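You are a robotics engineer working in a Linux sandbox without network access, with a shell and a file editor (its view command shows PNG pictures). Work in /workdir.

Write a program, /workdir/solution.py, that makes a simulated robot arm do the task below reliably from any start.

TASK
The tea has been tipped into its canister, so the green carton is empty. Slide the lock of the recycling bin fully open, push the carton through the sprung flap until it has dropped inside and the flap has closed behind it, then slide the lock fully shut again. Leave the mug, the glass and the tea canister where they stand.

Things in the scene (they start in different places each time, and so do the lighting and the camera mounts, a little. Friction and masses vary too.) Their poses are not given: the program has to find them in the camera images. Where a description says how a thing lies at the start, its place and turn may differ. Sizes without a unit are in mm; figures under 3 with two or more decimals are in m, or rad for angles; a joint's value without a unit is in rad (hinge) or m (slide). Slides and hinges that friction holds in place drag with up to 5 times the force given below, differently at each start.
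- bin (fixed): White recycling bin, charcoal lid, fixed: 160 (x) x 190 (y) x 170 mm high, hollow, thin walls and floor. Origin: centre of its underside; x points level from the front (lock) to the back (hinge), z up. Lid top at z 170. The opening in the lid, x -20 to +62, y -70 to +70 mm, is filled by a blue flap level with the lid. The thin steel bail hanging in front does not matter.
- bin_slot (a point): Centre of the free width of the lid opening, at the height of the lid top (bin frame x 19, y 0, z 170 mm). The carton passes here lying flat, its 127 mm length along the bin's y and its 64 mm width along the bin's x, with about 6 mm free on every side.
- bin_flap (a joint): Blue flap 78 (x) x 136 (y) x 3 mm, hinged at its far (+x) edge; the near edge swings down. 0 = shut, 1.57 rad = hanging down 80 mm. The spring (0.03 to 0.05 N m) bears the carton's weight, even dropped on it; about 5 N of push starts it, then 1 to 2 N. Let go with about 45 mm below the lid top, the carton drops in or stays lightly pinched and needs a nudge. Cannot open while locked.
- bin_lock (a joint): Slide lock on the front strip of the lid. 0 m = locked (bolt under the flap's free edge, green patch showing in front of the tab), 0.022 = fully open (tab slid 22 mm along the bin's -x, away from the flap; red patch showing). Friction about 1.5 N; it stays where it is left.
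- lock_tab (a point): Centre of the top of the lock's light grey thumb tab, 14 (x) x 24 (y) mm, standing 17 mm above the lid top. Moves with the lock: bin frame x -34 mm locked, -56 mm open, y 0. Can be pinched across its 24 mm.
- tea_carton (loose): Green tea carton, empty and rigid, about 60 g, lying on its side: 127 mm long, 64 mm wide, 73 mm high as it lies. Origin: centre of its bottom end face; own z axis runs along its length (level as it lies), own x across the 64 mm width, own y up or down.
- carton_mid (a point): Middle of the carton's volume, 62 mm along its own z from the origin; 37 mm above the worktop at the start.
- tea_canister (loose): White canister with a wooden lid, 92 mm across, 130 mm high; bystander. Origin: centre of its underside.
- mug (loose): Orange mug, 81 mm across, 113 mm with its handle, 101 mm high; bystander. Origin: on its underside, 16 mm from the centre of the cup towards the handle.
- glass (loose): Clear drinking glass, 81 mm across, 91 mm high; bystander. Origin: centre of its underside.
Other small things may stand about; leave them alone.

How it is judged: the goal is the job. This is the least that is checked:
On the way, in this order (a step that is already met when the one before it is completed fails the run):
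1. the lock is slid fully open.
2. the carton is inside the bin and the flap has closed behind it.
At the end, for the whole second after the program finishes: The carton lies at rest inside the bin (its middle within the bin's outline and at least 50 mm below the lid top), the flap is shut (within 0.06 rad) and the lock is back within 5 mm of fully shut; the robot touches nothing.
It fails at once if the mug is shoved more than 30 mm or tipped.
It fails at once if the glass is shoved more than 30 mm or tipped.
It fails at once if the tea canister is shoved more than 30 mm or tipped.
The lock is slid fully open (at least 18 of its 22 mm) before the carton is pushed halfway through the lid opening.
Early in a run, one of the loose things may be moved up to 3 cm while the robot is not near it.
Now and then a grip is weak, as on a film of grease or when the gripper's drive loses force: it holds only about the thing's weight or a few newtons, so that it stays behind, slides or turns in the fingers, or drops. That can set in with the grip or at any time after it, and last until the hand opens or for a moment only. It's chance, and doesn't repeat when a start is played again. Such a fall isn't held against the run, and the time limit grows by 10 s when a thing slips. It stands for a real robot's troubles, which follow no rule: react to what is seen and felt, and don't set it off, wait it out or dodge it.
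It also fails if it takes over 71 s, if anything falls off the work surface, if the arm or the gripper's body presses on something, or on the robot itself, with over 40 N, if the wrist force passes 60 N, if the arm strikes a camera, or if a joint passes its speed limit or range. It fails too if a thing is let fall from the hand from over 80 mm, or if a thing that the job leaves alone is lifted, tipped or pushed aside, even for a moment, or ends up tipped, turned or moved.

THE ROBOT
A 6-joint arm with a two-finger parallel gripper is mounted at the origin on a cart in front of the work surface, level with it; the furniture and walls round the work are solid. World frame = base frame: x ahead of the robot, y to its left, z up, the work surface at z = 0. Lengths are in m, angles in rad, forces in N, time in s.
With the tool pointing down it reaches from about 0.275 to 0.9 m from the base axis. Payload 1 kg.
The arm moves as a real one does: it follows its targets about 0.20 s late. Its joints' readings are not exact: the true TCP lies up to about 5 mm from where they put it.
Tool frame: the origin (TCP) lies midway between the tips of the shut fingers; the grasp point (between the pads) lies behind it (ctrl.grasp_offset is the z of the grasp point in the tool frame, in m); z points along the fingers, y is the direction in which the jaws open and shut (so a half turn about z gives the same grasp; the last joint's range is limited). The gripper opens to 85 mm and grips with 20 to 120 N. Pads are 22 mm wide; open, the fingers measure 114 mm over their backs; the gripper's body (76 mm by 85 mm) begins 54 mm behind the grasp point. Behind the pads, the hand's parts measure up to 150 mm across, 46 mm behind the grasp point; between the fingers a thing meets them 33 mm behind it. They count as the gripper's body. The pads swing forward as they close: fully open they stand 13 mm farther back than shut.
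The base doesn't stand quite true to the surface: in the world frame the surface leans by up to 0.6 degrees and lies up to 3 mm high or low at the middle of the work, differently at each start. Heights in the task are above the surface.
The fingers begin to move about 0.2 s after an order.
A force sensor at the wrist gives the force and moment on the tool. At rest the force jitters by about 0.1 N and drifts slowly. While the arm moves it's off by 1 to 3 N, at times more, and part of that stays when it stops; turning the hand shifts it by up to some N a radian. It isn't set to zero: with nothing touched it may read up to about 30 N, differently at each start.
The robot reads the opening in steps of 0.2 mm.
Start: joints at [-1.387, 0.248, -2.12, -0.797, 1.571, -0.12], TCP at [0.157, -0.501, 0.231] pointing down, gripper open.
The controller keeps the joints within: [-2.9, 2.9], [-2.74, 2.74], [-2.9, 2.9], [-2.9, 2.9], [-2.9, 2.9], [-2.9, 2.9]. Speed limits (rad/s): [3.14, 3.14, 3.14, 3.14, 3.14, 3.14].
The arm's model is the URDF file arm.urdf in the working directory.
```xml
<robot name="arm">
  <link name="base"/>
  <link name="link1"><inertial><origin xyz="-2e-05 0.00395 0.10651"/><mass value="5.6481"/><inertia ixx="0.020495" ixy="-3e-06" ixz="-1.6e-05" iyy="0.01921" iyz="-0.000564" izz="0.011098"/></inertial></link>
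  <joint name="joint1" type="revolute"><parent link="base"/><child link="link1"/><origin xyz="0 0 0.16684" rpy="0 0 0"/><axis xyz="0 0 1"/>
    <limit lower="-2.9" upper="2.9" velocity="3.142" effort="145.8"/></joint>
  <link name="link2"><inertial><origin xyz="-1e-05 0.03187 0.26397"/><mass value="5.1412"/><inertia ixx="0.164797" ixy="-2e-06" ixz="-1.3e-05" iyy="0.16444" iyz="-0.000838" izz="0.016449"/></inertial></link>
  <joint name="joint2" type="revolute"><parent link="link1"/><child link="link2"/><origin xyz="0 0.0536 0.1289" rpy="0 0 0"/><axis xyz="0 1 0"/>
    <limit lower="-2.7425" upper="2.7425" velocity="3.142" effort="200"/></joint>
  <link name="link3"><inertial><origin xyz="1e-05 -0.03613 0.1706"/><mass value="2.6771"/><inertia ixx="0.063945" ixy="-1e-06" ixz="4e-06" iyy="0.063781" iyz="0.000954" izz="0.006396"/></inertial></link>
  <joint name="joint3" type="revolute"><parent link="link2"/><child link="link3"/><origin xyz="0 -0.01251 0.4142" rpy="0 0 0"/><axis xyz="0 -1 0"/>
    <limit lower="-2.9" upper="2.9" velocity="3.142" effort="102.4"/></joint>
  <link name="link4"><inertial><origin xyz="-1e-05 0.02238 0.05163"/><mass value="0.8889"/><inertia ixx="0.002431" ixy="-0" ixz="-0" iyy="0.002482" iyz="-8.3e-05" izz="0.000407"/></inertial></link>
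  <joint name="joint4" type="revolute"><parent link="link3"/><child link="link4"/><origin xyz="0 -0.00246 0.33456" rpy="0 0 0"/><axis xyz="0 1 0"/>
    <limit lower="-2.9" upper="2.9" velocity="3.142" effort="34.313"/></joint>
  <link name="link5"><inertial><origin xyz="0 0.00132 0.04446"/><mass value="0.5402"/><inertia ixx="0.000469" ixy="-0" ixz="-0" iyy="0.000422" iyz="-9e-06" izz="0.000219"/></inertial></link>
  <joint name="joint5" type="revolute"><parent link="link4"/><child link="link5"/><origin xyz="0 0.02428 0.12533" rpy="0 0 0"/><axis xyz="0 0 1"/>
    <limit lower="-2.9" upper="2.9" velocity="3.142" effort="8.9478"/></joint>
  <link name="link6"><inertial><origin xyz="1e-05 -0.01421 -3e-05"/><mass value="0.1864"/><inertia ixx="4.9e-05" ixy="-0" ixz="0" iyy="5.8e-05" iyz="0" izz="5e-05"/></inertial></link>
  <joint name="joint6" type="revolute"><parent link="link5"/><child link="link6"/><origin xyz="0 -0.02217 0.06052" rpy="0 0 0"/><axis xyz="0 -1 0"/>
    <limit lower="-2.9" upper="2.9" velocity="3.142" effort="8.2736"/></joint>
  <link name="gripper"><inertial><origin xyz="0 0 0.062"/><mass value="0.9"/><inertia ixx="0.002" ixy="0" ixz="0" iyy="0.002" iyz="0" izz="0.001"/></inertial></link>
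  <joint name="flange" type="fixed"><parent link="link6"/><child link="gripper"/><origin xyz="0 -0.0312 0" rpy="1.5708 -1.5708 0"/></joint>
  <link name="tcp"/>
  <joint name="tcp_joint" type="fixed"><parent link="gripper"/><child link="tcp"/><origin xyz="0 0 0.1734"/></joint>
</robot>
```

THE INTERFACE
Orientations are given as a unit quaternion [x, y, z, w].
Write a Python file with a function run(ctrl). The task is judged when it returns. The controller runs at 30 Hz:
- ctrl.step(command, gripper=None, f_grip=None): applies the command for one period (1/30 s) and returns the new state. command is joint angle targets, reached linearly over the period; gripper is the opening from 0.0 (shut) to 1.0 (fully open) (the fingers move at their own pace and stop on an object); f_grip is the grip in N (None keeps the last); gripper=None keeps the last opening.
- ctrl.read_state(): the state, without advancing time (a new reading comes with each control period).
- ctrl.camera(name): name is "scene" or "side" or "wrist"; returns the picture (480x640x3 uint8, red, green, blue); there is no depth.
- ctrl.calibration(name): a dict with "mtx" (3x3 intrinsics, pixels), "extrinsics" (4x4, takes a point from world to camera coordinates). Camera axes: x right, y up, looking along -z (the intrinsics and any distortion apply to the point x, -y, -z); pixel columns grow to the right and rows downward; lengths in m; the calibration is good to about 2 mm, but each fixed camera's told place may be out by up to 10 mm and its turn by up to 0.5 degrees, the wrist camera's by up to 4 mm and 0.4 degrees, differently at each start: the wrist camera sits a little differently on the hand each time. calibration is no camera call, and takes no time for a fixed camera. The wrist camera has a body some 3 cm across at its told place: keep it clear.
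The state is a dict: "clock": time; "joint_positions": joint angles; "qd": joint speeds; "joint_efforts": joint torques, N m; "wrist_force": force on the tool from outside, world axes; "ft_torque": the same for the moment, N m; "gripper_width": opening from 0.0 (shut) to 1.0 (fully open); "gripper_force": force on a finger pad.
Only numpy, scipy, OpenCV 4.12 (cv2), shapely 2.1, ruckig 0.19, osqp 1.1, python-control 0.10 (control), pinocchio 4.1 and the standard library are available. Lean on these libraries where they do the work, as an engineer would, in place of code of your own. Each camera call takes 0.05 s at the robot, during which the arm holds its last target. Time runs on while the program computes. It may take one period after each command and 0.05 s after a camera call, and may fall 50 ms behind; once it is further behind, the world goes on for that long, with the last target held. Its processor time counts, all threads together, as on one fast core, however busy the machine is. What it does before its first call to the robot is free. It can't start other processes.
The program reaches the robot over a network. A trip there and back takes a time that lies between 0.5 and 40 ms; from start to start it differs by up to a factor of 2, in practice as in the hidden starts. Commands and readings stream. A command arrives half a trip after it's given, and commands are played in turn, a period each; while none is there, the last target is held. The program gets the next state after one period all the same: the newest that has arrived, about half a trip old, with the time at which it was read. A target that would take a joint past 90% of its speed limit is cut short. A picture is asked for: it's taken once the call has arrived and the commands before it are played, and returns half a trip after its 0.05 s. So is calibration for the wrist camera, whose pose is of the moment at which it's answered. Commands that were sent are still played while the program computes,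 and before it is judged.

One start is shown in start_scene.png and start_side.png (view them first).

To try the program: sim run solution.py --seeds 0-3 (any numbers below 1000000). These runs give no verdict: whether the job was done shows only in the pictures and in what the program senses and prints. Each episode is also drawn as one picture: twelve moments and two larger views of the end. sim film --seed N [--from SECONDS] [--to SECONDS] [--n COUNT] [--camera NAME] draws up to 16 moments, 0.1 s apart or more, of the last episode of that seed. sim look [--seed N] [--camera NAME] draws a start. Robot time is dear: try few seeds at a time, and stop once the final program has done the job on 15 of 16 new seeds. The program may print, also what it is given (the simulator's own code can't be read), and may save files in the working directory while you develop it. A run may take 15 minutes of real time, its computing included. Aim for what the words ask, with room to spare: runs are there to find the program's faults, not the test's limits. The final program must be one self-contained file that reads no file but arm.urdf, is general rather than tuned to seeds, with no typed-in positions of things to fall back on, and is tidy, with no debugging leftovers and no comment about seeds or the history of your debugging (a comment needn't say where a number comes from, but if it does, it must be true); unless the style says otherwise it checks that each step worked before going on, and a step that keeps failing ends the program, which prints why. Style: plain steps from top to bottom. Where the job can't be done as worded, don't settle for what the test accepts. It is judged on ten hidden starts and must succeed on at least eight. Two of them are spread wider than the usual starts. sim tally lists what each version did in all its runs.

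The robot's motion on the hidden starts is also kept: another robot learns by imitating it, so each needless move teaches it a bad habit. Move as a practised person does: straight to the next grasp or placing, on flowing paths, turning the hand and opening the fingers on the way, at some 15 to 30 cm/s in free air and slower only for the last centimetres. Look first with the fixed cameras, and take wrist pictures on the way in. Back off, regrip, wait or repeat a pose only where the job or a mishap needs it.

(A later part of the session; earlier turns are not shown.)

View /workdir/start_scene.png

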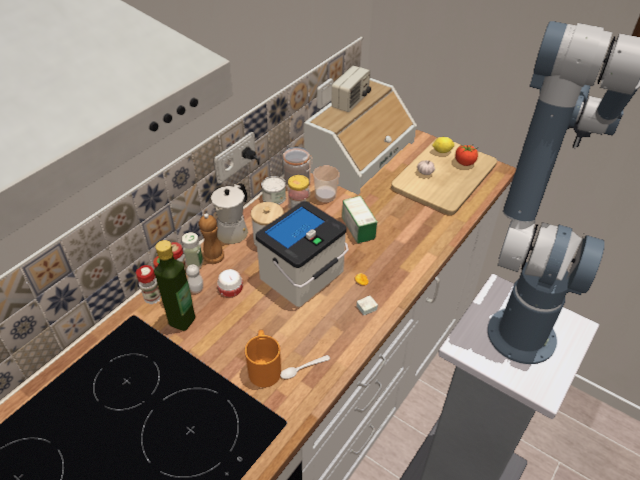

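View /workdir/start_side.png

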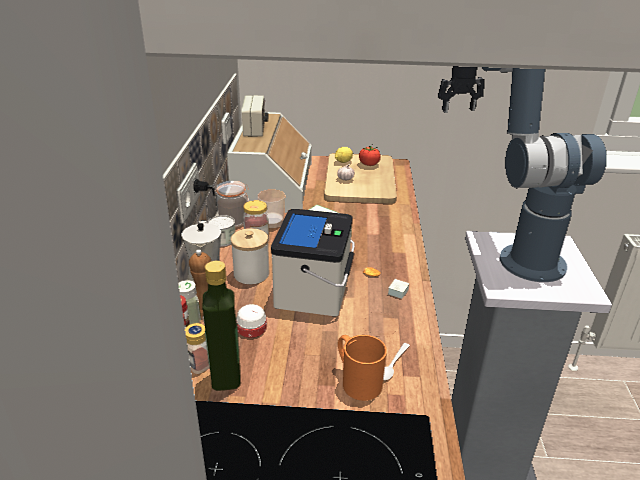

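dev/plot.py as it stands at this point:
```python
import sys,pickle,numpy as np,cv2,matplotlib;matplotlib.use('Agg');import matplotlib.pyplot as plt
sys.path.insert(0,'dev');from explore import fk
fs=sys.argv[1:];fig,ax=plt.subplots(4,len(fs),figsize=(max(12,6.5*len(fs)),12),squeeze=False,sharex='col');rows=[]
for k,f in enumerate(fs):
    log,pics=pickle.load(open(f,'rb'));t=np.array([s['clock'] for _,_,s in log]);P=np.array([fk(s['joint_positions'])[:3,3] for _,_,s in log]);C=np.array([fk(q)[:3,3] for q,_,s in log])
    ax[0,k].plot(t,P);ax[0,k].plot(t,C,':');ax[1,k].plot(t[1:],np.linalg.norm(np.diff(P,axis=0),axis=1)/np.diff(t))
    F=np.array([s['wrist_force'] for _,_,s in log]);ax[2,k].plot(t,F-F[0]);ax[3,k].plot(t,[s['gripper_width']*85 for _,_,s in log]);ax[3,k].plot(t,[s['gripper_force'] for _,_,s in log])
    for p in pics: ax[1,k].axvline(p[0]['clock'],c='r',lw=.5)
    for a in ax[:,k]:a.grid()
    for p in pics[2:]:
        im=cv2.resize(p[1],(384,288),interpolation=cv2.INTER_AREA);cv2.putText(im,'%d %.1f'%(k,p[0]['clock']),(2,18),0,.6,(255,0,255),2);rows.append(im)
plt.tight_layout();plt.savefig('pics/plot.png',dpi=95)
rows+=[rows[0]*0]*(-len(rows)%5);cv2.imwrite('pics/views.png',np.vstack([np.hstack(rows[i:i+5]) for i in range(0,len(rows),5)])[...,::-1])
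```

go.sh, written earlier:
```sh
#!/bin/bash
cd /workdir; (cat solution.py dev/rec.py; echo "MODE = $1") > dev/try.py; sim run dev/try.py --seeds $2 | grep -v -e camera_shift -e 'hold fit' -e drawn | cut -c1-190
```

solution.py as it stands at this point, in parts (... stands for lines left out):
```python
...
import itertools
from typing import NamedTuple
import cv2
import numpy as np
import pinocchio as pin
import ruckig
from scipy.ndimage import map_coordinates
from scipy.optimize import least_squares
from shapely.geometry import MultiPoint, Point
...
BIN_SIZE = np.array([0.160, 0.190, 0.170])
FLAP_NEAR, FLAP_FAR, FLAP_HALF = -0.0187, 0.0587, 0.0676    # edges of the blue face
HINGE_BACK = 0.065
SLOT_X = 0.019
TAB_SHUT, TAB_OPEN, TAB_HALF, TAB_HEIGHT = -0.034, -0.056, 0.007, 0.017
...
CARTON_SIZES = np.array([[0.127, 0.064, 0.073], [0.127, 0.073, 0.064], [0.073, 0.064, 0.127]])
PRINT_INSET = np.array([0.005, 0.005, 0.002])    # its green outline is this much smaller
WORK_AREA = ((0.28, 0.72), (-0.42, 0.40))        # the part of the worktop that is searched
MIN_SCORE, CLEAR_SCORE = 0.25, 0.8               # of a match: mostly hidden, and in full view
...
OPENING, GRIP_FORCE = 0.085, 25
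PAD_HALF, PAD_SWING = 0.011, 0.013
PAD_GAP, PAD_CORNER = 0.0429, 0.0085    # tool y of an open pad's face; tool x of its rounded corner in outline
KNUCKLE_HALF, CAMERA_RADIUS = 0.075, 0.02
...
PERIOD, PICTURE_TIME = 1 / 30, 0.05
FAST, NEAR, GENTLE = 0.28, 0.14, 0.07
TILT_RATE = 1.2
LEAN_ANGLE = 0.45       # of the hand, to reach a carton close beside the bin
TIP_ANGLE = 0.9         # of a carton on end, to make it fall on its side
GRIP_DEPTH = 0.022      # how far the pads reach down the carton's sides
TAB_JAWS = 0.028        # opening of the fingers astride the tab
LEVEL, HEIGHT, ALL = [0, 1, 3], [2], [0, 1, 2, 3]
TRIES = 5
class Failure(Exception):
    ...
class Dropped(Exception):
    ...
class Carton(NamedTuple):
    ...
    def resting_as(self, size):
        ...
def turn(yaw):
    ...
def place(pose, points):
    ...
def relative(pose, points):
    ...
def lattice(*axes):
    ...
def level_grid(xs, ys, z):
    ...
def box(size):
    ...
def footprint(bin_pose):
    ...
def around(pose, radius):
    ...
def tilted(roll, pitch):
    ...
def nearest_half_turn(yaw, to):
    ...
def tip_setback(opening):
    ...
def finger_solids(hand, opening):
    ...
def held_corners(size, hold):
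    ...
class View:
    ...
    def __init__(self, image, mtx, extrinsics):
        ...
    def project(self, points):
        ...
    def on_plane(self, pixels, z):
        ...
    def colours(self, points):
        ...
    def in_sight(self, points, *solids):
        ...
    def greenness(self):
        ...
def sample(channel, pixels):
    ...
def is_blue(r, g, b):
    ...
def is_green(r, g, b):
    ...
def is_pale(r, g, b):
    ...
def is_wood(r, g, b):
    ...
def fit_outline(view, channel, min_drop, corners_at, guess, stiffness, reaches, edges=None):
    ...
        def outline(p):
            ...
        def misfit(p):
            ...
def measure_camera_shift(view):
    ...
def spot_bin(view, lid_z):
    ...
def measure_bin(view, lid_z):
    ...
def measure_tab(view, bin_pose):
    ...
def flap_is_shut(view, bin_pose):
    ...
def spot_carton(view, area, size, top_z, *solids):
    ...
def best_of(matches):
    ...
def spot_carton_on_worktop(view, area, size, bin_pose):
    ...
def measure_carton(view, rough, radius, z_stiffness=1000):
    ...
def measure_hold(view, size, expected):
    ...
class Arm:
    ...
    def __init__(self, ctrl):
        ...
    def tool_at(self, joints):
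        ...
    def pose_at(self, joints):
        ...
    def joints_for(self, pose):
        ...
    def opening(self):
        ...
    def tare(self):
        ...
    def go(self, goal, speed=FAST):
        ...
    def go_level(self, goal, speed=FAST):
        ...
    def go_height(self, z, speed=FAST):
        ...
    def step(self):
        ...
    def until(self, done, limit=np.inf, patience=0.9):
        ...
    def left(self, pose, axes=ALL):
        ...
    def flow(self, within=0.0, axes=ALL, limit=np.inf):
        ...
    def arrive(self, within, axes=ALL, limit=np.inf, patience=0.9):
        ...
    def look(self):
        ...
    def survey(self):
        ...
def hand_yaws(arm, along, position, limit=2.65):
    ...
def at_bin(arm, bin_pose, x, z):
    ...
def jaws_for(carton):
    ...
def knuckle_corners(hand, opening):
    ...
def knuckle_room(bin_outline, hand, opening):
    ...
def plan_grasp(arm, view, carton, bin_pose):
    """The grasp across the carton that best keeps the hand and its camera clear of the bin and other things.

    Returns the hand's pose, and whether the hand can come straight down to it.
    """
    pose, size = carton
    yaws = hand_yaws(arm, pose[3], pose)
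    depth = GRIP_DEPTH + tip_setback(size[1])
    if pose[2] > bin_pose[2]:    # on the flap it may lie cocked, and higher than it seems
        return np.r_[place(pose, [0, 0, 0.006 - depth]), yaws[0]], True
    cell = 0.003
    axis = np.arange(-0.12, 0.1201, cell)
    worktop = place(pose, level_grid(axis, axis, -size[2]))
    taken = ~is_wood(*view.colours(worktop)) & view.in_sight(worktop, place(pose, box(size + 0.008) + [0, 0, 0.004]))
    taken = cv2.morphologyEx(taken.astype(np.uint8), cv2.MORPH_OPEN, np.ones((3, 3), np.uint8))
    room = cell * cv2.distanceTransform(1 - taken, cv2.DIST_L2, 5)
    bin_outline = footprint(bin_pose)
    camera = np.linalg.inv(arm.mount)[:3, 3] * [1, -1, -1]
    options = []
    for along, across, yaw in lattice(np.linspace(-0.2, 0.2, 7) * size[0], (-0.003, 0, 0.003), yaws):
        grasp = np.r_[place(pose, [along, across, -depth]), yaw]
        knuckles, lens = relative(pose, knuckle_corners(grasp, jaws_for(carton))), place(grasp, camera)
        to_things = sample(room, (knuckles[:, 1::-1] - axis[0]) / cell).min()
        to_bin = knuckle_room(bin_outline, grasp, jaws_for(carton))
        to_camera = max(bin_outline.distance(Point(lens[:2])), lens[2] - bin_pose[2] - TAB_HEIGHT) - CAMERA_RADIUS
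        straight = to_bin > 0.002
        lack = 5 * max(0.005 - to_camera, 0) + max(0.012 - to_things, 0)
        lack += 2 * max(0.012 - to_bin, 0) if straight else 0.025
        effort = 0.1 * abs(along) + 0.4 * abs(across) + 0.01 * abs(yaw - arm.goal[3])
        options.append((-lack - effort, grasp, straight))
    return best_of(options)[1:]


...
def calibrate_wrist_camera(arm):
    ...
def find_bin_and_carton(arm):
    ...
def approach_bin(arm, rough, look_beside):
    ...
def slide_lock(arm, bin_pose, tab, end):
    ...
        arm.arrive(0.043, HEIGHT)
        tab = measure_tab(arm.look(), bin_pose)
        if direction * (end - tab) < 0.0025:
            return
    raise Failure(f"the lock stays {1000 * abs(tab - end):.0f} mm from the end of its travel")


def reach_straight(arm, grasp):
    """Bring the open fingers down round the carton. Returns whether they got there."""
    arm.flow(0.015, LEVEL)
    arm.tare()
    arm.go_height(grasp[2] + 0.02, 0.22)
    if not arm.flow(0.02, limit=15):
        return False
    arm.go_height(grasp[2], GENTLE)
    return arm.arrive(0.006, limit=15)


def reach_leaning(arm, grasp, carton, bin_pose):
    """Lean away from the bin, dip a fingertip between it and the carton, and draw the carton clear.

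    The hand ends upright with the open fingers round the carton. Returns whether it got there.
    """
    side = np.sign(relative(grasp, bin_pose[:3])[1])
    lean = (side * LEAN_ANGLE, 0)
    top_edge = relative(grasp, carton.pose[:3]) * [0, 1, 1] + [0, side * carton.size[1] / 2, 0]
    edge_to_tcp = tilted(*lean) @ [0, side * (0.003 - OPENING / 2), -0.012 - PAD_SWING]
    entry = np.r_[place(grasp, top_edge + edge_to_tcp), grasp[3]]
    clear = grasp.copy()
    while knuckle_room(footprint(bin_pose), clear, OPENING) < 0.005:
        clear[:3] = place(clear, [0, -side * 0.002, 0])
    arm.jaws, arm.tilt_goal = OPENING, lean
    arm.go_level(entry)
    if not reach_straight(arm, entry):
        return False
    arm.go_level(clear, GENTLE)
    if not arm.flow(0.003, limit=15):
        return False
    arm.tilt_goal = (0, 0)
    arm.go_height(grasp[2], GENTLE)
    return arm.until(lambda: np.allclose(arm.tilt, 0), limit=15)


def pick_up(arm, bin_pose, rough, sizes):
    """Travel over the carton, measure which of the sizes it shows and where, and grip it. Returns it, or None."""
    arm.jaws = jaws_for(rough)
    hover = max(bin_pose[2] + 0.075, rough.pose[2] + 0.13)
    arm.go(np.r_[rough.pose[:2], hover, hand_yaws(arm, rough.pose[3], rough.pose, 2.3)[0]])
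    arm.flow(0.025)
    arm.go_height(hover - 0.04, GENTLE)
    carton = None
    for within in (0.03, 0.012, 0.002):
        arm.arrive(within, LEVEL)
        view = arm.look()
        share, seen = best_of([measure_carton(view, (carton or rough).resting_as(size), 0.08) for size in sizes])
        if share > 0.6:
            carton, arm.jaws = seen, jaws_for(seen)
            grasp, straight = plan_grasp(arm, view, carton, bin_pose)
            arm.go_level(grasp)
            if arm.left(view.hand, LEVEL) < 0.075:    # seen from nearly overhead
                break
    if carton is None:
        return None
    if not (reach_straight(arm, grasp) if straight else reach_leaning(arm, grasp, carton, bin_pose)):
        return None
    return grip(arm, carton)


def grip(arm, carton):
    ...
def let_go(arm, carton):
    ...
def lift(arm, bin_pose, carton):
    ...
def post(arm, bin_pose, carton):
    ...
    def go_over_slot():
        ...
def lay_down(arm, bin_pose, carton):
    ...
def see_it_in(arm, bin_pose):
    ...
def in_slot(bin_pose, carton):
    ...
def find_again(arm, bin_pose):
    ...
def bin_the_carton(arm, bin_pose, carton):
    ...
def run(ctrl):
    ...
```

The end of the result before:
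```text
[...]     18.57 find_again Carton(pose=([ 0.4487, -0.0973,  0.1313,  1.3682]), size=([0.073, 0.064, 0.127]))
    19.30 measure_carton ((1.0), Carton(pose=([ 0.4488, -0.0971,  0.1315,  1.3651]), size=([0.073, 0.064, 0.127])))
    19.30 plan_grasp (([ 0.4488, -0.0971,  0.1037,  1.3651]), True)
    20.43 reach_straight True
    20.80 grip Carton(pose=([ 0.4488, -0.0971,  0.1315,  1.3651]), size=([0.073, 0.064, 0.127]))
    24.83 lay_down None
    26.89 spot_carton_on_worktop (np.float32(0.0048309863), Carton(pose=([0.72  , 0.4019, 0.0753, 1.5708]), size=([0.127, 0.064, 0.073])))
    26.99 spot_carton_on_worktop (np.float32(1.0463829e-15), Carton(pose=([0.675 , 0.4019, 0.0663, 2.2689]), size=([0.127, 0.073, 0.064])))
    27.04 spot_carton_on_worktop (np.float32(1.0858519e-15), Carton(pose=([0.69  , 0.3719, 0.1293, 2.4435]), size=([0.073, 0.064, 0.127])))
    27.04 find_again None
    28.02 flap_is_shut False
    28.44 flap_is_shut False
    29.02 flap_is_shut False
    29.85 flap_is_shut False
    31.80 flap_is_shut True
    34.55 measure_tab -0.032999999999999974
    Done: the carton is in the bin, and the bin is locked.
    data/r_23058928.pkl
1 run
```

```bash
cd /workdir && sim film --seed 16 --from 26.5 --to 32.5 --n 12 --camera wrist; dev/go.sh "'slot'" 22 | tail -n 22; dev/go.sh "'stay'" 43 | tail -n 22;  dev/go.sh "'lift'" 72 | tail -n 24
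```

```text
picture: /workdir/pics/part_7_16.png
seed 22: ran (17.03 s, 0.05 s of it while the program computed)
  peaks (forces smoothed over 0.04 s; joint_speed as a share of its limit): {'wrist_N': 19.24, 'joint_speed': 0.66}
  printed:
     0.16 spot_carton_on_worktop (np.float32(0.8848469), Carton(pose=([0.43  , 0.025 , 0.073 , 0.5236]), size=([0.127, 0.064, 0.073])))
     0.16 find_bin_and_carton (([ 0.4749, -0.1463,  0.17  ,  0.1383]), np.float32(0.8848469), Carton(pose=([0.43  , 0.025 , 0.073 , 0.5236]), size=([0.127, 0.064, 0.073])))
     2.25 measure_bin [ 0.496  -0.1667  0.1691  0.1285]
     4.77 measure_tab -0.055999999999999994
     6.28 measure_carton ((1.0), Carton(pose=([0.4694, 0.003 , 0.0752, 0.5122]), size=([0.127, 0.064, 0.073])))
     6.28 plan_grasp (([0.4915, 0.0154, 0.0473, 0.5122]), True)
     7.95 reach_straight True
     8.32 grip Carton(pose=([0.4694, 0.003 , 0.0752, 0.5122]), size=([0.127, 0.064, 0.073]))
    10.11 measure_hold [-0.0258  0.0255  0.0078]
    10.44 forced slip slot
    11.66 measure_hold [-0.0238  0.0332  0.0079]
    11.93 post True
    12.61 flap_is_shut True
    15.40 measure_tab -0.032999999999999974
    Done: the carton is in the bin, and the bin is locked.
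    data/r_23136766.pkl
1 run
     0.11 spot_carton_on_worktop (np.float32(0.9988229), Carton(pose=([ 0.495, -0.1  ,  0.073,  0.   ]), size=([0.127, 0.064, 0.073])))
     0.16 find_bin_and_carton (([0.5592, 0.089 , 0.17  , 0.2391]), np.float32(0.9988229), Carton(pose=([ 0.495, -0.1  ,  0.073,  0.   ]), size=([0.127, 0.064, 0.073])))
     3.08 measure_bin [0.5621 0.0776 0.1727 0.2161]
     5.36 measure_tab -0.057499999999999996
     6.55 measure_carton ((1.0), Carton(pose=([ 0.497 , -0.0952,  0.0778,  0.0128]), size=([0.127, 0.064, 0.073])))
     6.55 plan_grasp (([ 0.4716, -0.0985,  0.0499,  0.0128]), True)
     7.98 reach_straight False
     8.05 forced slip stay
     9.77 measure_carton ((1.0), Carton(pose=([ 0.4982, -0.0926,  0.081 ,  0.0053]), size=([0.127, 0.064, 0.073])))
     9.97 find_again Carton(pose=([ 0.4982, -0.0926,  0.081 ,  0.0053]), size=([0.127, 0.064, 0.073]))
    10.65 measure_carton ((1.0), Carton(pose=([ 0.4989, -0.0921,  0.0793,  0.0064]), size=([0.127, 0.064, 0.073])))
    10.75 plan_grasp (([ 0.4735, -0.0923,  0.0514,  0.0064]), True)
    12.28 reach_straight True
    12.65 grip Carton(pose=([ 0.4989, -0.0921,  0.0793,  0.0064]), size=([0.127, 0.064, 0.073]))
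    14.57 measure_hold [ 0.0233  0.0219 -0.0319]
    16.06 measure_hold [ 0.0232  0.0223 -0.0315]
    16.32 post True
    17.01 flap_is_shut True
    19.69 measure_tab -0.035499999999999976
    Done: the carton is in the bin, and the bin is locked.
    data/r_23226255.pkl
1 run
  printed:
     0.21 spot_carton_on_worktop (np.float32(1.0604348), Carton(pose=([0.465 , 0.055 , 0.073 , 0.1745]), size=([0.127, 0.064, 0.073])))
     0.21 find_bin_and_carton (([ 0.4611, -0.1283,  0.17  , -0.2681]), np.float32(1.0604348), Carton(pose=([0.465 , 0.055 , 0.073 , 0.1745]), size=([0.127, 0.064, 0.073])))
     2.37 measure_bin [ 0.471  -0.1504  0.1699 -0.2817]
     4.82 measure_tab -0.056499999999999995
     6.37 measure_carton ((1.0), Carton(pose=([0.4887, 0.0172, 0.0759, 0.2509]), size=([0.127, 0.064, 0.073])))
     6.37 plan_grasp (([0.5133, 0.0235, 0.0481, 0.2509]), True)
     8.08 reach_straight True
     8.45 grip Carton(pose=([0.4887, 0.0172, 0.0759, 0.2509]), size=([0.127, 0.064, 0.073]))
     9.12 forced slip lift
    10.83 measure_carton ((1.0), Carton(pose=([0.5012, 0.0183, 0.0782, 0.3892]), size=([0.127, 0.064, 0.073])))
    11.06 find_again Carton(pose=([0.5012, 0.0183, 0.0782, 0.3892]), size=([0.127, 0.064, 0.073]))
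    11.82 measure_carton ((1.0), Carton(pose=([0.501 , 0.0183, 0.077 , 0.3935]), size=([0.127, 0.064, 0.073])))
    11.94 plan_grasp (([0.5088, 0.0216, 0.0492, 0.3935]), True)
    13.24 reach_straight True
    13.61 grip Carton(pose=([0.501 , 0.0183, 0.077 , 0.3935]), size=([0.127, 0.064, 0.073]))
    15.32 measure_hold [-0.0098  0.0232  0.0056]
    16.84 measure_hold [-0.0099  0.0233  0.005 ]
    17.11 post True
    17.80 flap_is_shut True
    20.48 measure_tab -0.033499999999999974
    Done: the carton is in the bin, and the bin is locked.
    data/r_23299650.pkl
1 run
```

```bash
cd /workdir && python3 dev/plot.py data/r_23226255.pkl; sim tally | tail -n 12
```

View /workdir/pics/part_7_16.png

View /workdir/pics/plot.png

View /workdir/pics/views.png

```text
version 26, dev/try.py: 2 runs, on seeds 16,36; peak wrist force 18 N, highest fall 46 mm, largest shift of a thing to be left alone 0 mm
version 27, solution.py: 8 runs, on seeds 1000-1007; peak wrist force 25 N, highest fall 39 mm, largest shift of a thing to be left alone 0 mm
version 28, dev/try.py: 1 runs, on seeds 1006; peak wrist force 23 N, highest fall 0 mm, largest shift of a thing to be left alone 0 mm
version 29, dev/try.py: 3 runs, on seeds 21,49,1006; peak wrist force 31 N, highest fall 37 mm, largest shift of a thing to be left alone 0 mm
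version 30, dev/try.py: 2 runs, on seeds 49,1006; peak wrist force 28 N, highest fall 39 mm, largest shift of a thing to be left alone 0 mm
version 31, dev/try.py: 1 runs, on seeds 16; peak wrist force 61 N, highest fall 2 mm, largest shift of a thing to be left alone 0 mm
version 32, dev/try.py: 2 runs, on seeds 49,1006; peak wrist force 28 N, highest fall 46 mm, largest shift of a thing to be left alone 0 mm
version 33, dev/try.py: 1 runs, on seeds 16; peak wrist force 20 N, highest fall 39 mm, largest shift of a thing to be left alone 0 mm
version 34, dev/try.py: 1 runs, on seeds 22; peak wrist force 19 N, highest fall 35 mm, largest shift of a thing to be left alone 0 mm
version 35, dev/try.py: 1 runs, on seeds 43; peak wrist force 45 N, highest fall 31 mm, largest shift of a thing to be left alone 0 mm
version 36, dev/try.py: 1 runs, on seeds 72; peak wrist force 19 N, highest fall 81 mm, largest shift of a thing to be left alone 0 mm
The program as it stands hasn't run.
```

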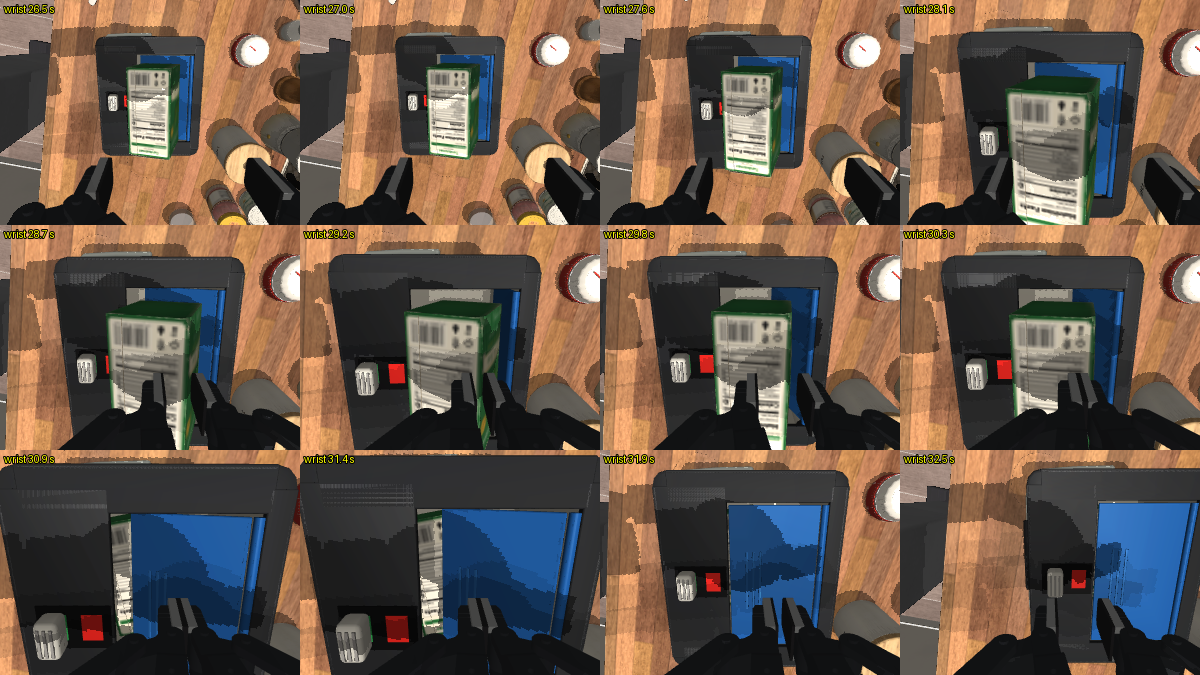

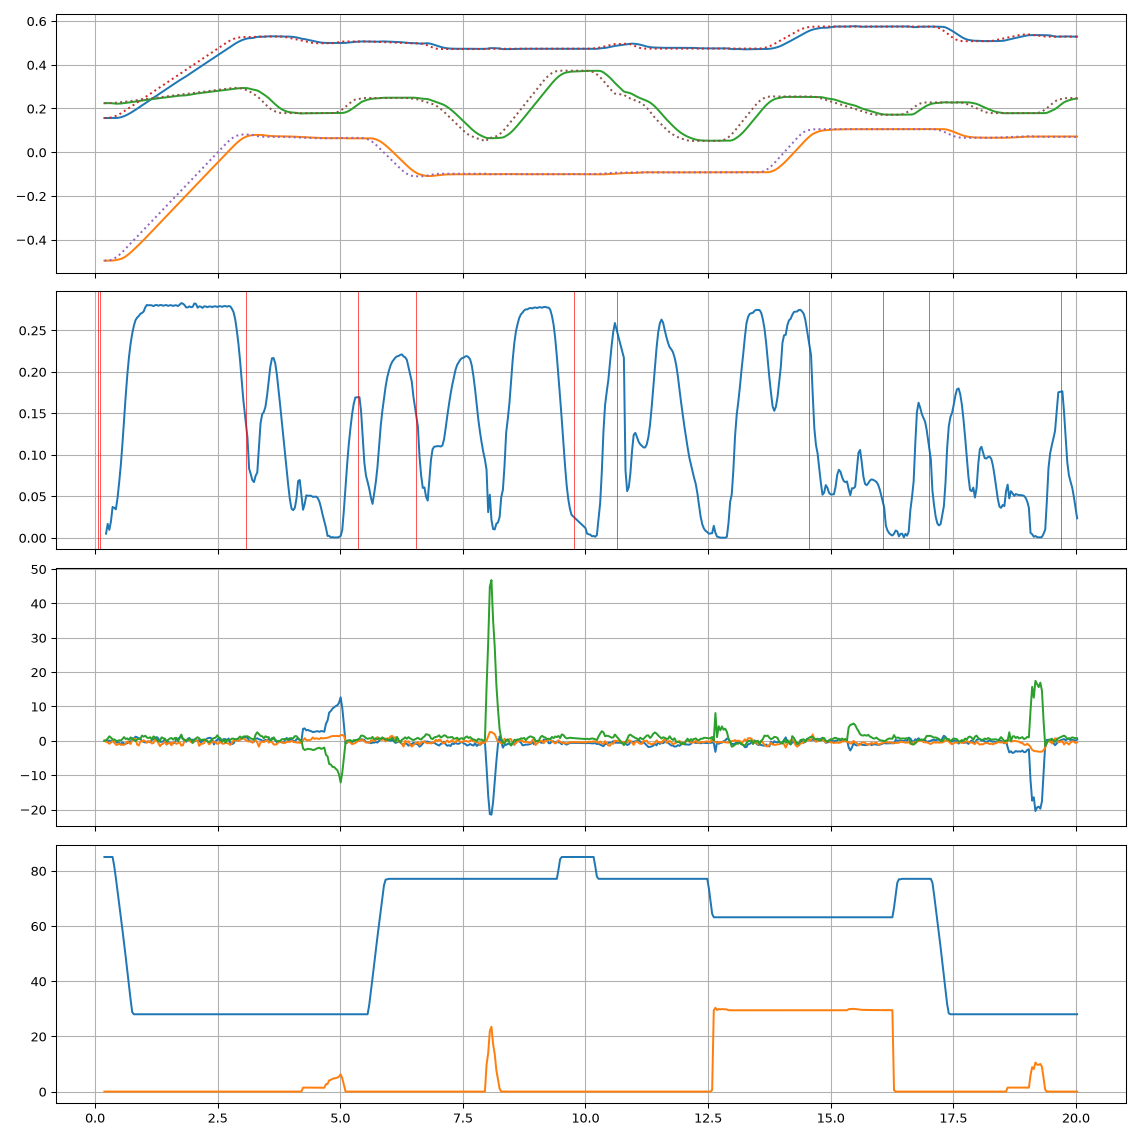

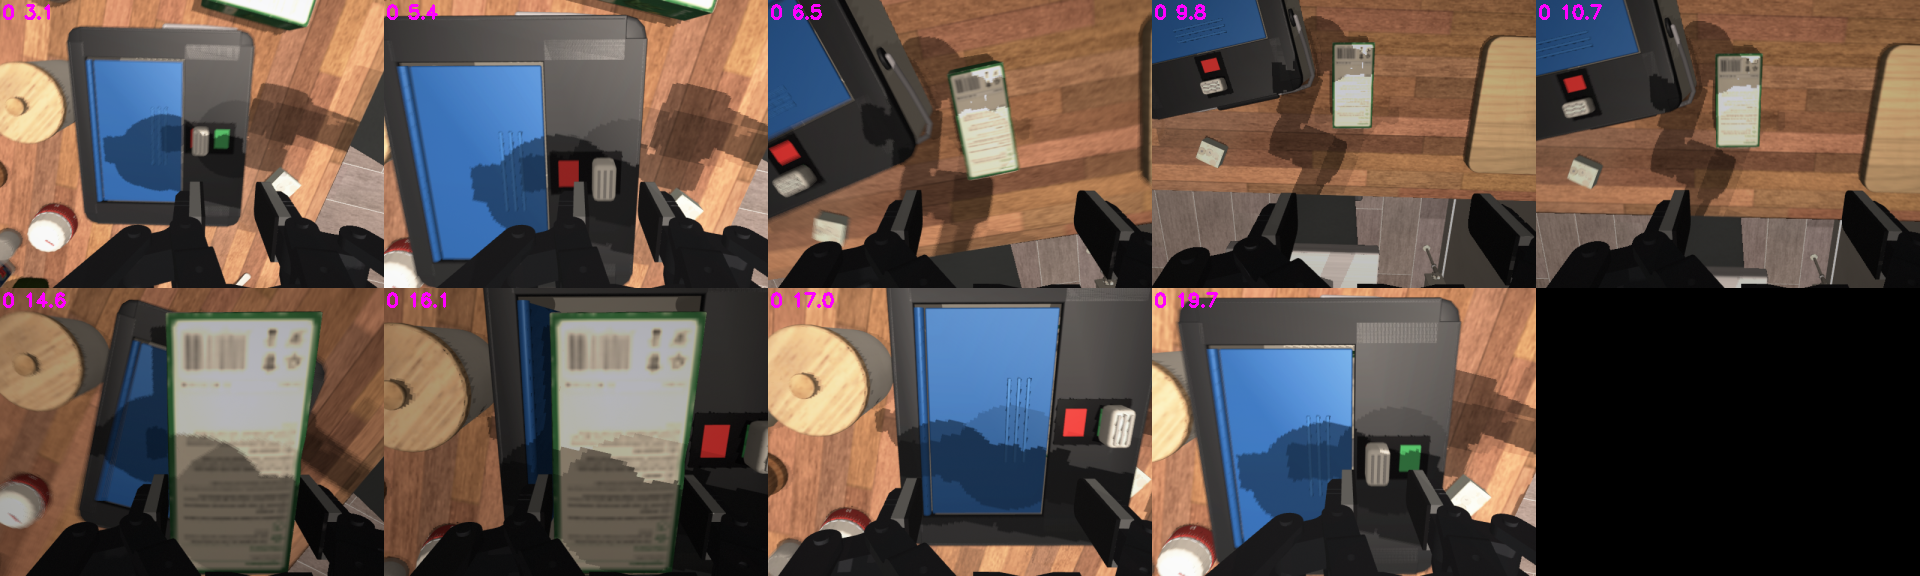

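```bash
cd /workdir && python3 - <<'E'
s=open('solution.py').read()
def rep(a,b):
    global s
    assert s.count(a)==1,a
    s=s.replace(a,b)
rep("""    for along, across, yaw in lattice(np.linspace(-0.2, 0.2, 7) * size[0], (-0.003, 0, 0.003), yaws):
        grasp = np.r_[place(pose, [along, across, -depth]), yaw]
""","""    for along, yaw in lattice(np.linspace(-0.2, 0.2, 7) * size[0], yaws):
        grasp = np.r_[place(pose, [along, 0, -depth]), yaw]
""")
rep(" + 0.4 * abs(across)","")
rep("to_bin > 0.002","to_bin > 0.004")
rep("""def reach_straight(arm, grasp):
    \"\"\"Bring the open fingers down round the carton. Returns whether they got there.\"\"\"
    arm.flow(0.015, LEVEL)
    arm.tare()
    arm.go_height(grasp[2] + 0.02, 0.22)
    if not arm.flow(0.02, limit=15):
""","""def reach_straight(arm, grasp, carton):
    \"\"\"Bring the open fingers down round the carton, aimed by a picture on the way. Returns whether they got there.\"\"\"
    arm.flow(0.015, LEVEL)
    arm.tare()
    arm.go_height(grasp[2] + 0.02, 0.22)
    if not arm.arrive(0.005, LEVEL, limit=15):
        return False
    share, seen = measure_carton(arm.look(), carton, 0.01)
    if share > 0.8:
        arm.go_level(grasp + (seen.pose - carton.pose) * [1, 1, 0, 0], GENTLE)
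    if not arm.flow(0.02, limit=15):
""")
rep("reach_straight(arm, entry)","reach_straight(arm, entry, carton)")
rep("reach_straight(arm, grasp) if","reach_straight(arm, grasp, carton) if")
open('solution.py','w').write(s)
E
awk 'length>120' solution.py; dev/go.sh None 43,73,77,79 | grep -v -e spot_carton -e find_bin
```

```text
seed 43: ran (17.32 s, 0.06 s of it while the program computed)
  peaks (forces smoothed over 0.04 s; joint_speed as a share of its limit): {'wrist_N': 25.3, 'joint_speed': 0.69}
  printed:
     3.08 measure_bin [0.5621 0.0776 0.1726 0.2164]
     5.37 measure_tab -0.057499999999999996
     6.56 measure_carton ((0.9916666666666667), Carton(pose=([ 0.497 , -0.0952,  0.0777,  0.013 ]), size=([0.127, 0.064, 0.073])))
     6.56 plan_grasp (([ 0.4716, -0.0955,  0.0498,  0.013 ]), True)
     7.28 measure_carton ((1.0), Carton(pose=([ 0.497 , -0.0926,  0.0771, -0.0012]), size=([0.127, 0.064, 0.073])))
     8.24 reach_straight True
     8.61 grip Carton(pose=([ 0.497 , -0.0952,  0.0777,  0.013 ]), size=([0.127, 0.064, 0.073]))
    10.53 measure_hold [ 0.0245  0.024  -0.0493]
    12.04 measure_hold [ 0.0244  0.0244 -0.0452]
    12.31 post True
    13.00 flap_is_shut True
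    15.68 measure_tab -0.035499999999999976
    Done: the carton is in the bin, and the bin is locked.
    data/r_23422251.pkl
seed 73: ran (19.38 s, 0.18 s of it while the program computed)
  peaks (forces smoothed over 0.04 s; joint_speed as a share of its limit): {'wrist_N': 12.94, 'joint_speed': 0.36}
  printed:
     2.18 measure_bin [ 0.4366 -0.1418  0.1711  0.3228]
     4.51 measure_tab -0.056499999999999995
     5.76 measure_carton ((1.0), Carton(pose=([0.5202, 0.0185, 0.077 , 3.0086]), size=([0.127, 0.064, 0.073])))
     5.76 plan_grasp (([ 0.5286,  0.0174,  0.0491, -0.133 ]), True)
     6.38 measure_carton ((0.8833333333333333), Carton(pose=([0.5218, 0.019 , 0.0787, 2.9999]), size=([0.127, 0.064, 0.073])))
     7.34 reach_straight True
     7.71 grip Carton(pose=([0.5202, 0.0185, 0.077 , 3.0086]), size=([0.127, 0.064, 0.073]))
     8.90 measure_carton ((0.775), Carton(pose=([0.53  , 0.0184, 0.0778, 2.9893]), size=([0.127, 0.064, 0.073])))
     8.97 measure_carton ((0.725), Carton(pose=([0.5263, 0.0145, 0.0723, 3.    ]), size=([0.127, 0.073, 0.064])))
     9.03 plan_grasp (([ 0.53  ,  0.0184,  0.0499, -0.1523]), True)
     9.44 measure_carton ((0.8166666666666667), Carton(pose=([0.5298, 0.0188, 0.0783, 2.9879]), size=([0.127, 0.064, 0.073])))
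    10.38 reach_straight True
    10.74 grip Carton(pose=([0.53  , 0.0184, 0.0778, 2.9893]), size=([0.127, 0.064, 0.073]))
    12.49 measure_hold [-0.0015  0.0213 -0.0277]
    14.05 measure_hold [-0.002   0.0213 -0.0405]
    14.32 post True
    15.00 flap_is_shut True
    17.75 measure_tab -0.034999999999999976
    Done: the carton is in the bin, and the bin is locked.
    data/r_23431946.pkl
seed 77: ran (16.9 s, 0.11 s of it while the program computed)
  peaks (forces smoothed over 0.04 s; joint_speed as a share of its limit): {'wrist_N': 23.78, 'joint_speed': 0.68}
  printed:
     2.47 measure_bin [ 0.4893 -0.1204  0.1675 -0.1343]
     4.82 measure_tab -0.057499999999999996
     6.24 measure_carton ((0.8333333333333334), Carton(pose=([0.5792, 0.0745, 0.073 , 0.036 ]), size=([0.127, 0.064, 0.073])))
     6.24 plan_grasp (([0.5792, 0.0745, 0.0451, 0.036 ]), True)
     6.89 measure_carton ((1.0), Carton(pose=([0.5787, 0.0736, 0.0708, 0.0058]), size=([0.127, 0.064, 0.073])))
     7.86 reach_straight True
     8.22 grip Carton(pose=([0.5792, 0.0745, 0.073 , 0.036 ]), size=([0.127, 0.064, 0.073]))
    10.14 measure_hold [-0.001   0.0257  0.0058]
    11.69 measure_hold [-0.0008  0.0259  0.0053]
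    11.96 post True
    12.65 flap_is_shut True
    15.27 measure_tab -0.034499999999999975
    Done: the carton is in the bin, and the bin is locked.
    data/r_23416992.pkl
seed 79: ran (17.13 s, 0.15 s of it while the program computed)
  peaks (forces smoothed over 0.04 s; joint_speed as a share of its limit): {'wrist_N': 22.05, 'joint_speed': 0.68}
  printed:
     3.32 measure_bin [0.5892 0.1008 0.1694 0.154 ]
     5.50 measure_tab -0.056499999999999995
     6.80 measure_carton ((0.85), Carton(pose=([ 0.5359, -0.1045,  0.0773,  3.0242]), size=([0.127, 0.064, 0.073])))
     6.80 plan_grasp (([ 0.5359, -0.1045,  0.0495, -0.1174]), True)
     7.25 measure_carton ((0.95), Carton(pose=([ 0.5366, -0.1046,  0.0777,  3.0094]), size=([0.127, 0.064, 0.073])))
     8.12 reach_straight True
     8.48 grip Carton(pose=([ 0.5359, -0.1045,  0.0773,  3.0242]), size=([0.127, 0.064, 0.073]))
    10.38 measure_hold [-0.0012  0.0205 -0.0206]
    11.89 measure_hold [-0.0016  0.0205 -0.0293]
    12.16 post True
    12.84 flap_is_shut True
    15.50 measure_tab -0.033999999999999975
    Done: the carton is in the bin, and the bin is locked.
    data/r_23412330.pkl
4 run
```

```bash
cd /workdir && cat > dev/binerr.py <<'E'
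import sys,glob,pickle,os,numpy as np
sys.path.insert(0,'.');import solution as S
np.set_printoptions(precision=1,suppress=True)
flap=S.lattice((S.FLAP_NEAR,S.FLAP_FAR),(-S.FLAP_HALF,S.FLAP_HALF),[0])
for f in sorted(glob.glob('data/r_*.pkl'),key=os.path.getmtime)[-45:]:
    log,pics=pickle.load(open(f,'rb'))
    V=[(s['clock'],S.View(i,m,e)) for s,i,m,e in pics[2:]]
    b=None
    for k,(t,v) in enumerate(V[:3]):
        if k+1<len(V) and V[k+1][0]-t>1.5: b=S.measure_bin(v,.17);break
    if b is None: print(f,'none');continue
    out=[]
    for t,v in (V[k+1],V[-2],V[-1]):
        bl=v.image[...,2].astype(np.float32)-v.image[...,0]
        p,sh=S.fit_outline(v,bl,15,lambda p:S.place(p,flap),b,np.array([0,0,30000,0]),(14,3),edges=[(0,1),(0,2),(1,3)])
        out.append('%s %.2f'%(np.r_[1000*S.relative(b,p[:3])[:2],np.degrees(p[3]-b[3])],sh))
    print(f[5:],' | '.join(out))
E
python3 dev/binerr.py
```

```text
r_20284845.pkl [ 0.1 -0.2  0.1] 0.75 | [0.4 0.4 0. ] 1.00 | [0.3 0.1 0. ] 0.53
r_20285544.pkl [ 0.1 -0.  -0.1] 0.77 | [0.3 1.7 0. ] 1.00 | [-0.1  1.  -0. ] 0.75
r_20307013.pkl [-0.  -0.2 -0.1] 0.75 | [0.4 1.4 0. ] 1.00 | [-0.2  0.8 -0.1] 0.72
r_20314998.pkl [-0.9 -1.   0.3] 0.63 | [-1.1  0.2  0.1] 1.00 | [-0.9 -0.6  0.2] 0.53
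r_20450220.pkl [-0.5 -0.5 -0. ] 0.75 | [0.7 0.1 0. ] 1.00 | [-0.2 -0.3  0. ] 0.53
r_20505387.pkl [-0.4 -1.  -0. ] 0.75 | [-133.5   -1.5    1. ] 0.00 | [-637.5   -1.     0.6] 0.00
r_20554948.pkl [-0.3 -1.3 -0. ] 0.75 | [ 0.2 -0.6  0.1] 0.68 | [-0.7 -1.   0. ] 0.67
r_20581093.pkl [-0.2 -0.3 -0.1] 0.72 | [0. 0. 0.] 0.00 | [2.9 5.4 0.5] 0.72
r_20635578.pkl [-0.5 -0.6 -0.1] 0.75 | [0. 0. 0.] 0.00 | [45.6  3.9  3.7] 0.50
data/r_20676276.pkl none
r_20950482.pkl [-0.5 -0.5 -0. ] 0.75 | [0. 0. 0.] 0.00 | [104.6   1.8  -0.1] 0.00
r_20974992.pkl [-0.4 -1.1 -0. ] 0.75 | [0. 0. 0.] 0.00 | [ 0.9 -0.6 -0.2] 0.75
r_21002051.pkl [-0.2 -0.3 -0.1] 0.72 | [0.7 0.6 0.4] 0.67 | [-0.1  1.1 -0.2] 0.67
r_21038681.pkl [-0.5 -0.6 -0.1] 0.75 | [0.4 0.  0.1] 1.00 | [-0.1 -0.3 -0. ] 0.55
r_21074433.pkl [ 0.3 -0.2  0.2] 0.65 | [0. 0. 0.] 0.00 | [ 1.9 -0.4 -0.2] 1.00
r_21142609.pkl [-0.5 -0.5 -0. ] 0.75 | [0.7 0.1 0. ] 1.00 | [-0.1 -0.2 -0. ] 0.53
r_21193947.pkl [-0.4 -1.  -0. ] 0.75 | [ 0.2 -0.8 -0. ] 1.00 | [-0.2 -1.   0.1] 0.52
r_21257768.pkl [-0.2 -0.3 -0.1] 0.72 | [0.3 1.2 0. ] 0.67 | [-0.5  0.4 -0.1] 0.67
r_21317632.pkl [ 0.3 -0.2  0.2] 0.65 | [-0.   0.3 -0.1] 1.00 | [-0.  -0.2  0.1] 0.52
r_21406429.pkl [-0.6 -1.6  0.4] 0.63 | [-0.4  0.8  0.3] 1.00 | [-0.7 -0.   0.2] 0.75
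r_21475583.pkl [-1.3 -0.9 -0. ] 0.73 | [-0.7  0.2 -0.1] 1.00 | [-1.  -0.5 -0.1] 0.53
data/r_21488456.pkl none
r_21599052.pkl [ 0.4 -0.7  0.2] 0.77 | [1.  0.  0.2] 1.00 | [ 0.6 -0.4  0.1] 0.53
r_21660126.pkl [ 0.2 -0.5 -0. ] 0.75 | [ 0.4  0.5 -0. ] 1.00 | [ 0.5 -0.2 -0.1] 0.52
data/r_21669864.pkl none
r_21723664.pkl [-0.6 -1.6  0.4] 0.63 | [-0.4  0.7  0.3] 0.63 | [-0.7 -0.1  0.2] 0.75
r_21835329.pkl [-0.8 -0.  -0.1] 0.82 | [ 0.6 -0.   0.1] 1.00 | [-0.3  0.2  0. ] 0.52
r_21985671.pkl [-0.2  0.3  0. ] 0.75 | [ 0.2  0.7 -0.1] 1.00 | [-0.   0.5  0. ] 0.52
r_21986597.pkl [ 0.2 -0.5 -0. ] 0.75 | [0.6 0.5 0. ] 1.00 | [ 0.2 -0.1  0.1] 0.73
r_22319189.pkl [-0.3  0.2 -0.1] 0.72 | [2.8 0.8 0.1] 1.00 | [2.8 1.  0.2] 1.00
r_22468341.pkl [-0.5 -1.   0.1] 0.73 | [-0.2 -0.3  0. ] 1.00 | [-0.3 -0.7  0.1] 0.53
r_22468708.pkl [-0.4  0.  -0. ] 0.73 | [0.1 1.8 0.1] 0.67 | [-0.6  1.1 -0.1] 0.67
r_22494392.pkl [-1.3 -1.9  0.1] 0.65 | [-1.5 -1.7  0.1] 1.00 | [-2.  -2.   0.1] 0.77
r_22630467.pkl [-0.4  0.  -0. ] 0.73 | [0.1 1.8 0.1] 0.67 | [-0.6  1.1 -0.1] 0.67
r_22655852.pkl [-1.3 -1.9  0.1] 0.65 | [-1.6 -1.5  0.1] 1.00 | [-2.  -2.1  0.1] 0.75
r_22946606.pkl [-0.4  0.  -0. ] 0.73 | [0.1 1.9 0.1] 0.67 | [-0.6  1.1 -0.1] 0.67
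r_22958539.pkl [-1.3 -1.9  0.1] 0.65 | [-1.7 -1.5  0.1] 1.00 | [-2.  -2.1  0.1] 0.75
r_23058928.pkl [ 0.2 -0.5 -0. ] 0.75 | [0.6 0.5 0. ] 0.63 | [ 0.2 -0.   0.1] 0.73
r_23136766.pkl [ 0.3 -0.  -0. ] 0.75 | [0.4 1.7 0. ] 1.00 | [ 0.1  1.  -0. ] 0.75
r_23226255.pkl [-0.8 -0.9  0.3] 0.63 | [-1.2  0.1  0.1] 1.00 | [-1.  -0.6  0.2] 0.53
r_23299650.pkl [-0.1 -0.8  0.1] 0.73 | [0.1 0.6 0.1] 1.00 | [-0.2  0.2  0.1] 0.75
r_23412330.pkl [-0.4 -0.4 -0. ] 0.75 | [ 0.3  0.6 -0. ] 1.00 | [-0.  -0.  -0.1] 0.52
r_23416992.pkl [-0.5 -2.8  0.1] 0.67 | [-1.  -1.7  0. ] 0.67 | [-0.3 -2.2  0.2] 0.67
r_23422251.pkl [-0.8 -0.9  0.3] 0.63 | [-1.4  0.2  0.1] 1.00 | [-1.  -0.6  0.2] 0.53
r_23431946.pkl [-0.6 -0.4 -0. ] 0.73 | [ 0.4  0.6 -0.1] 1.00 | [-0.4  0.   0. ] 0.53
```

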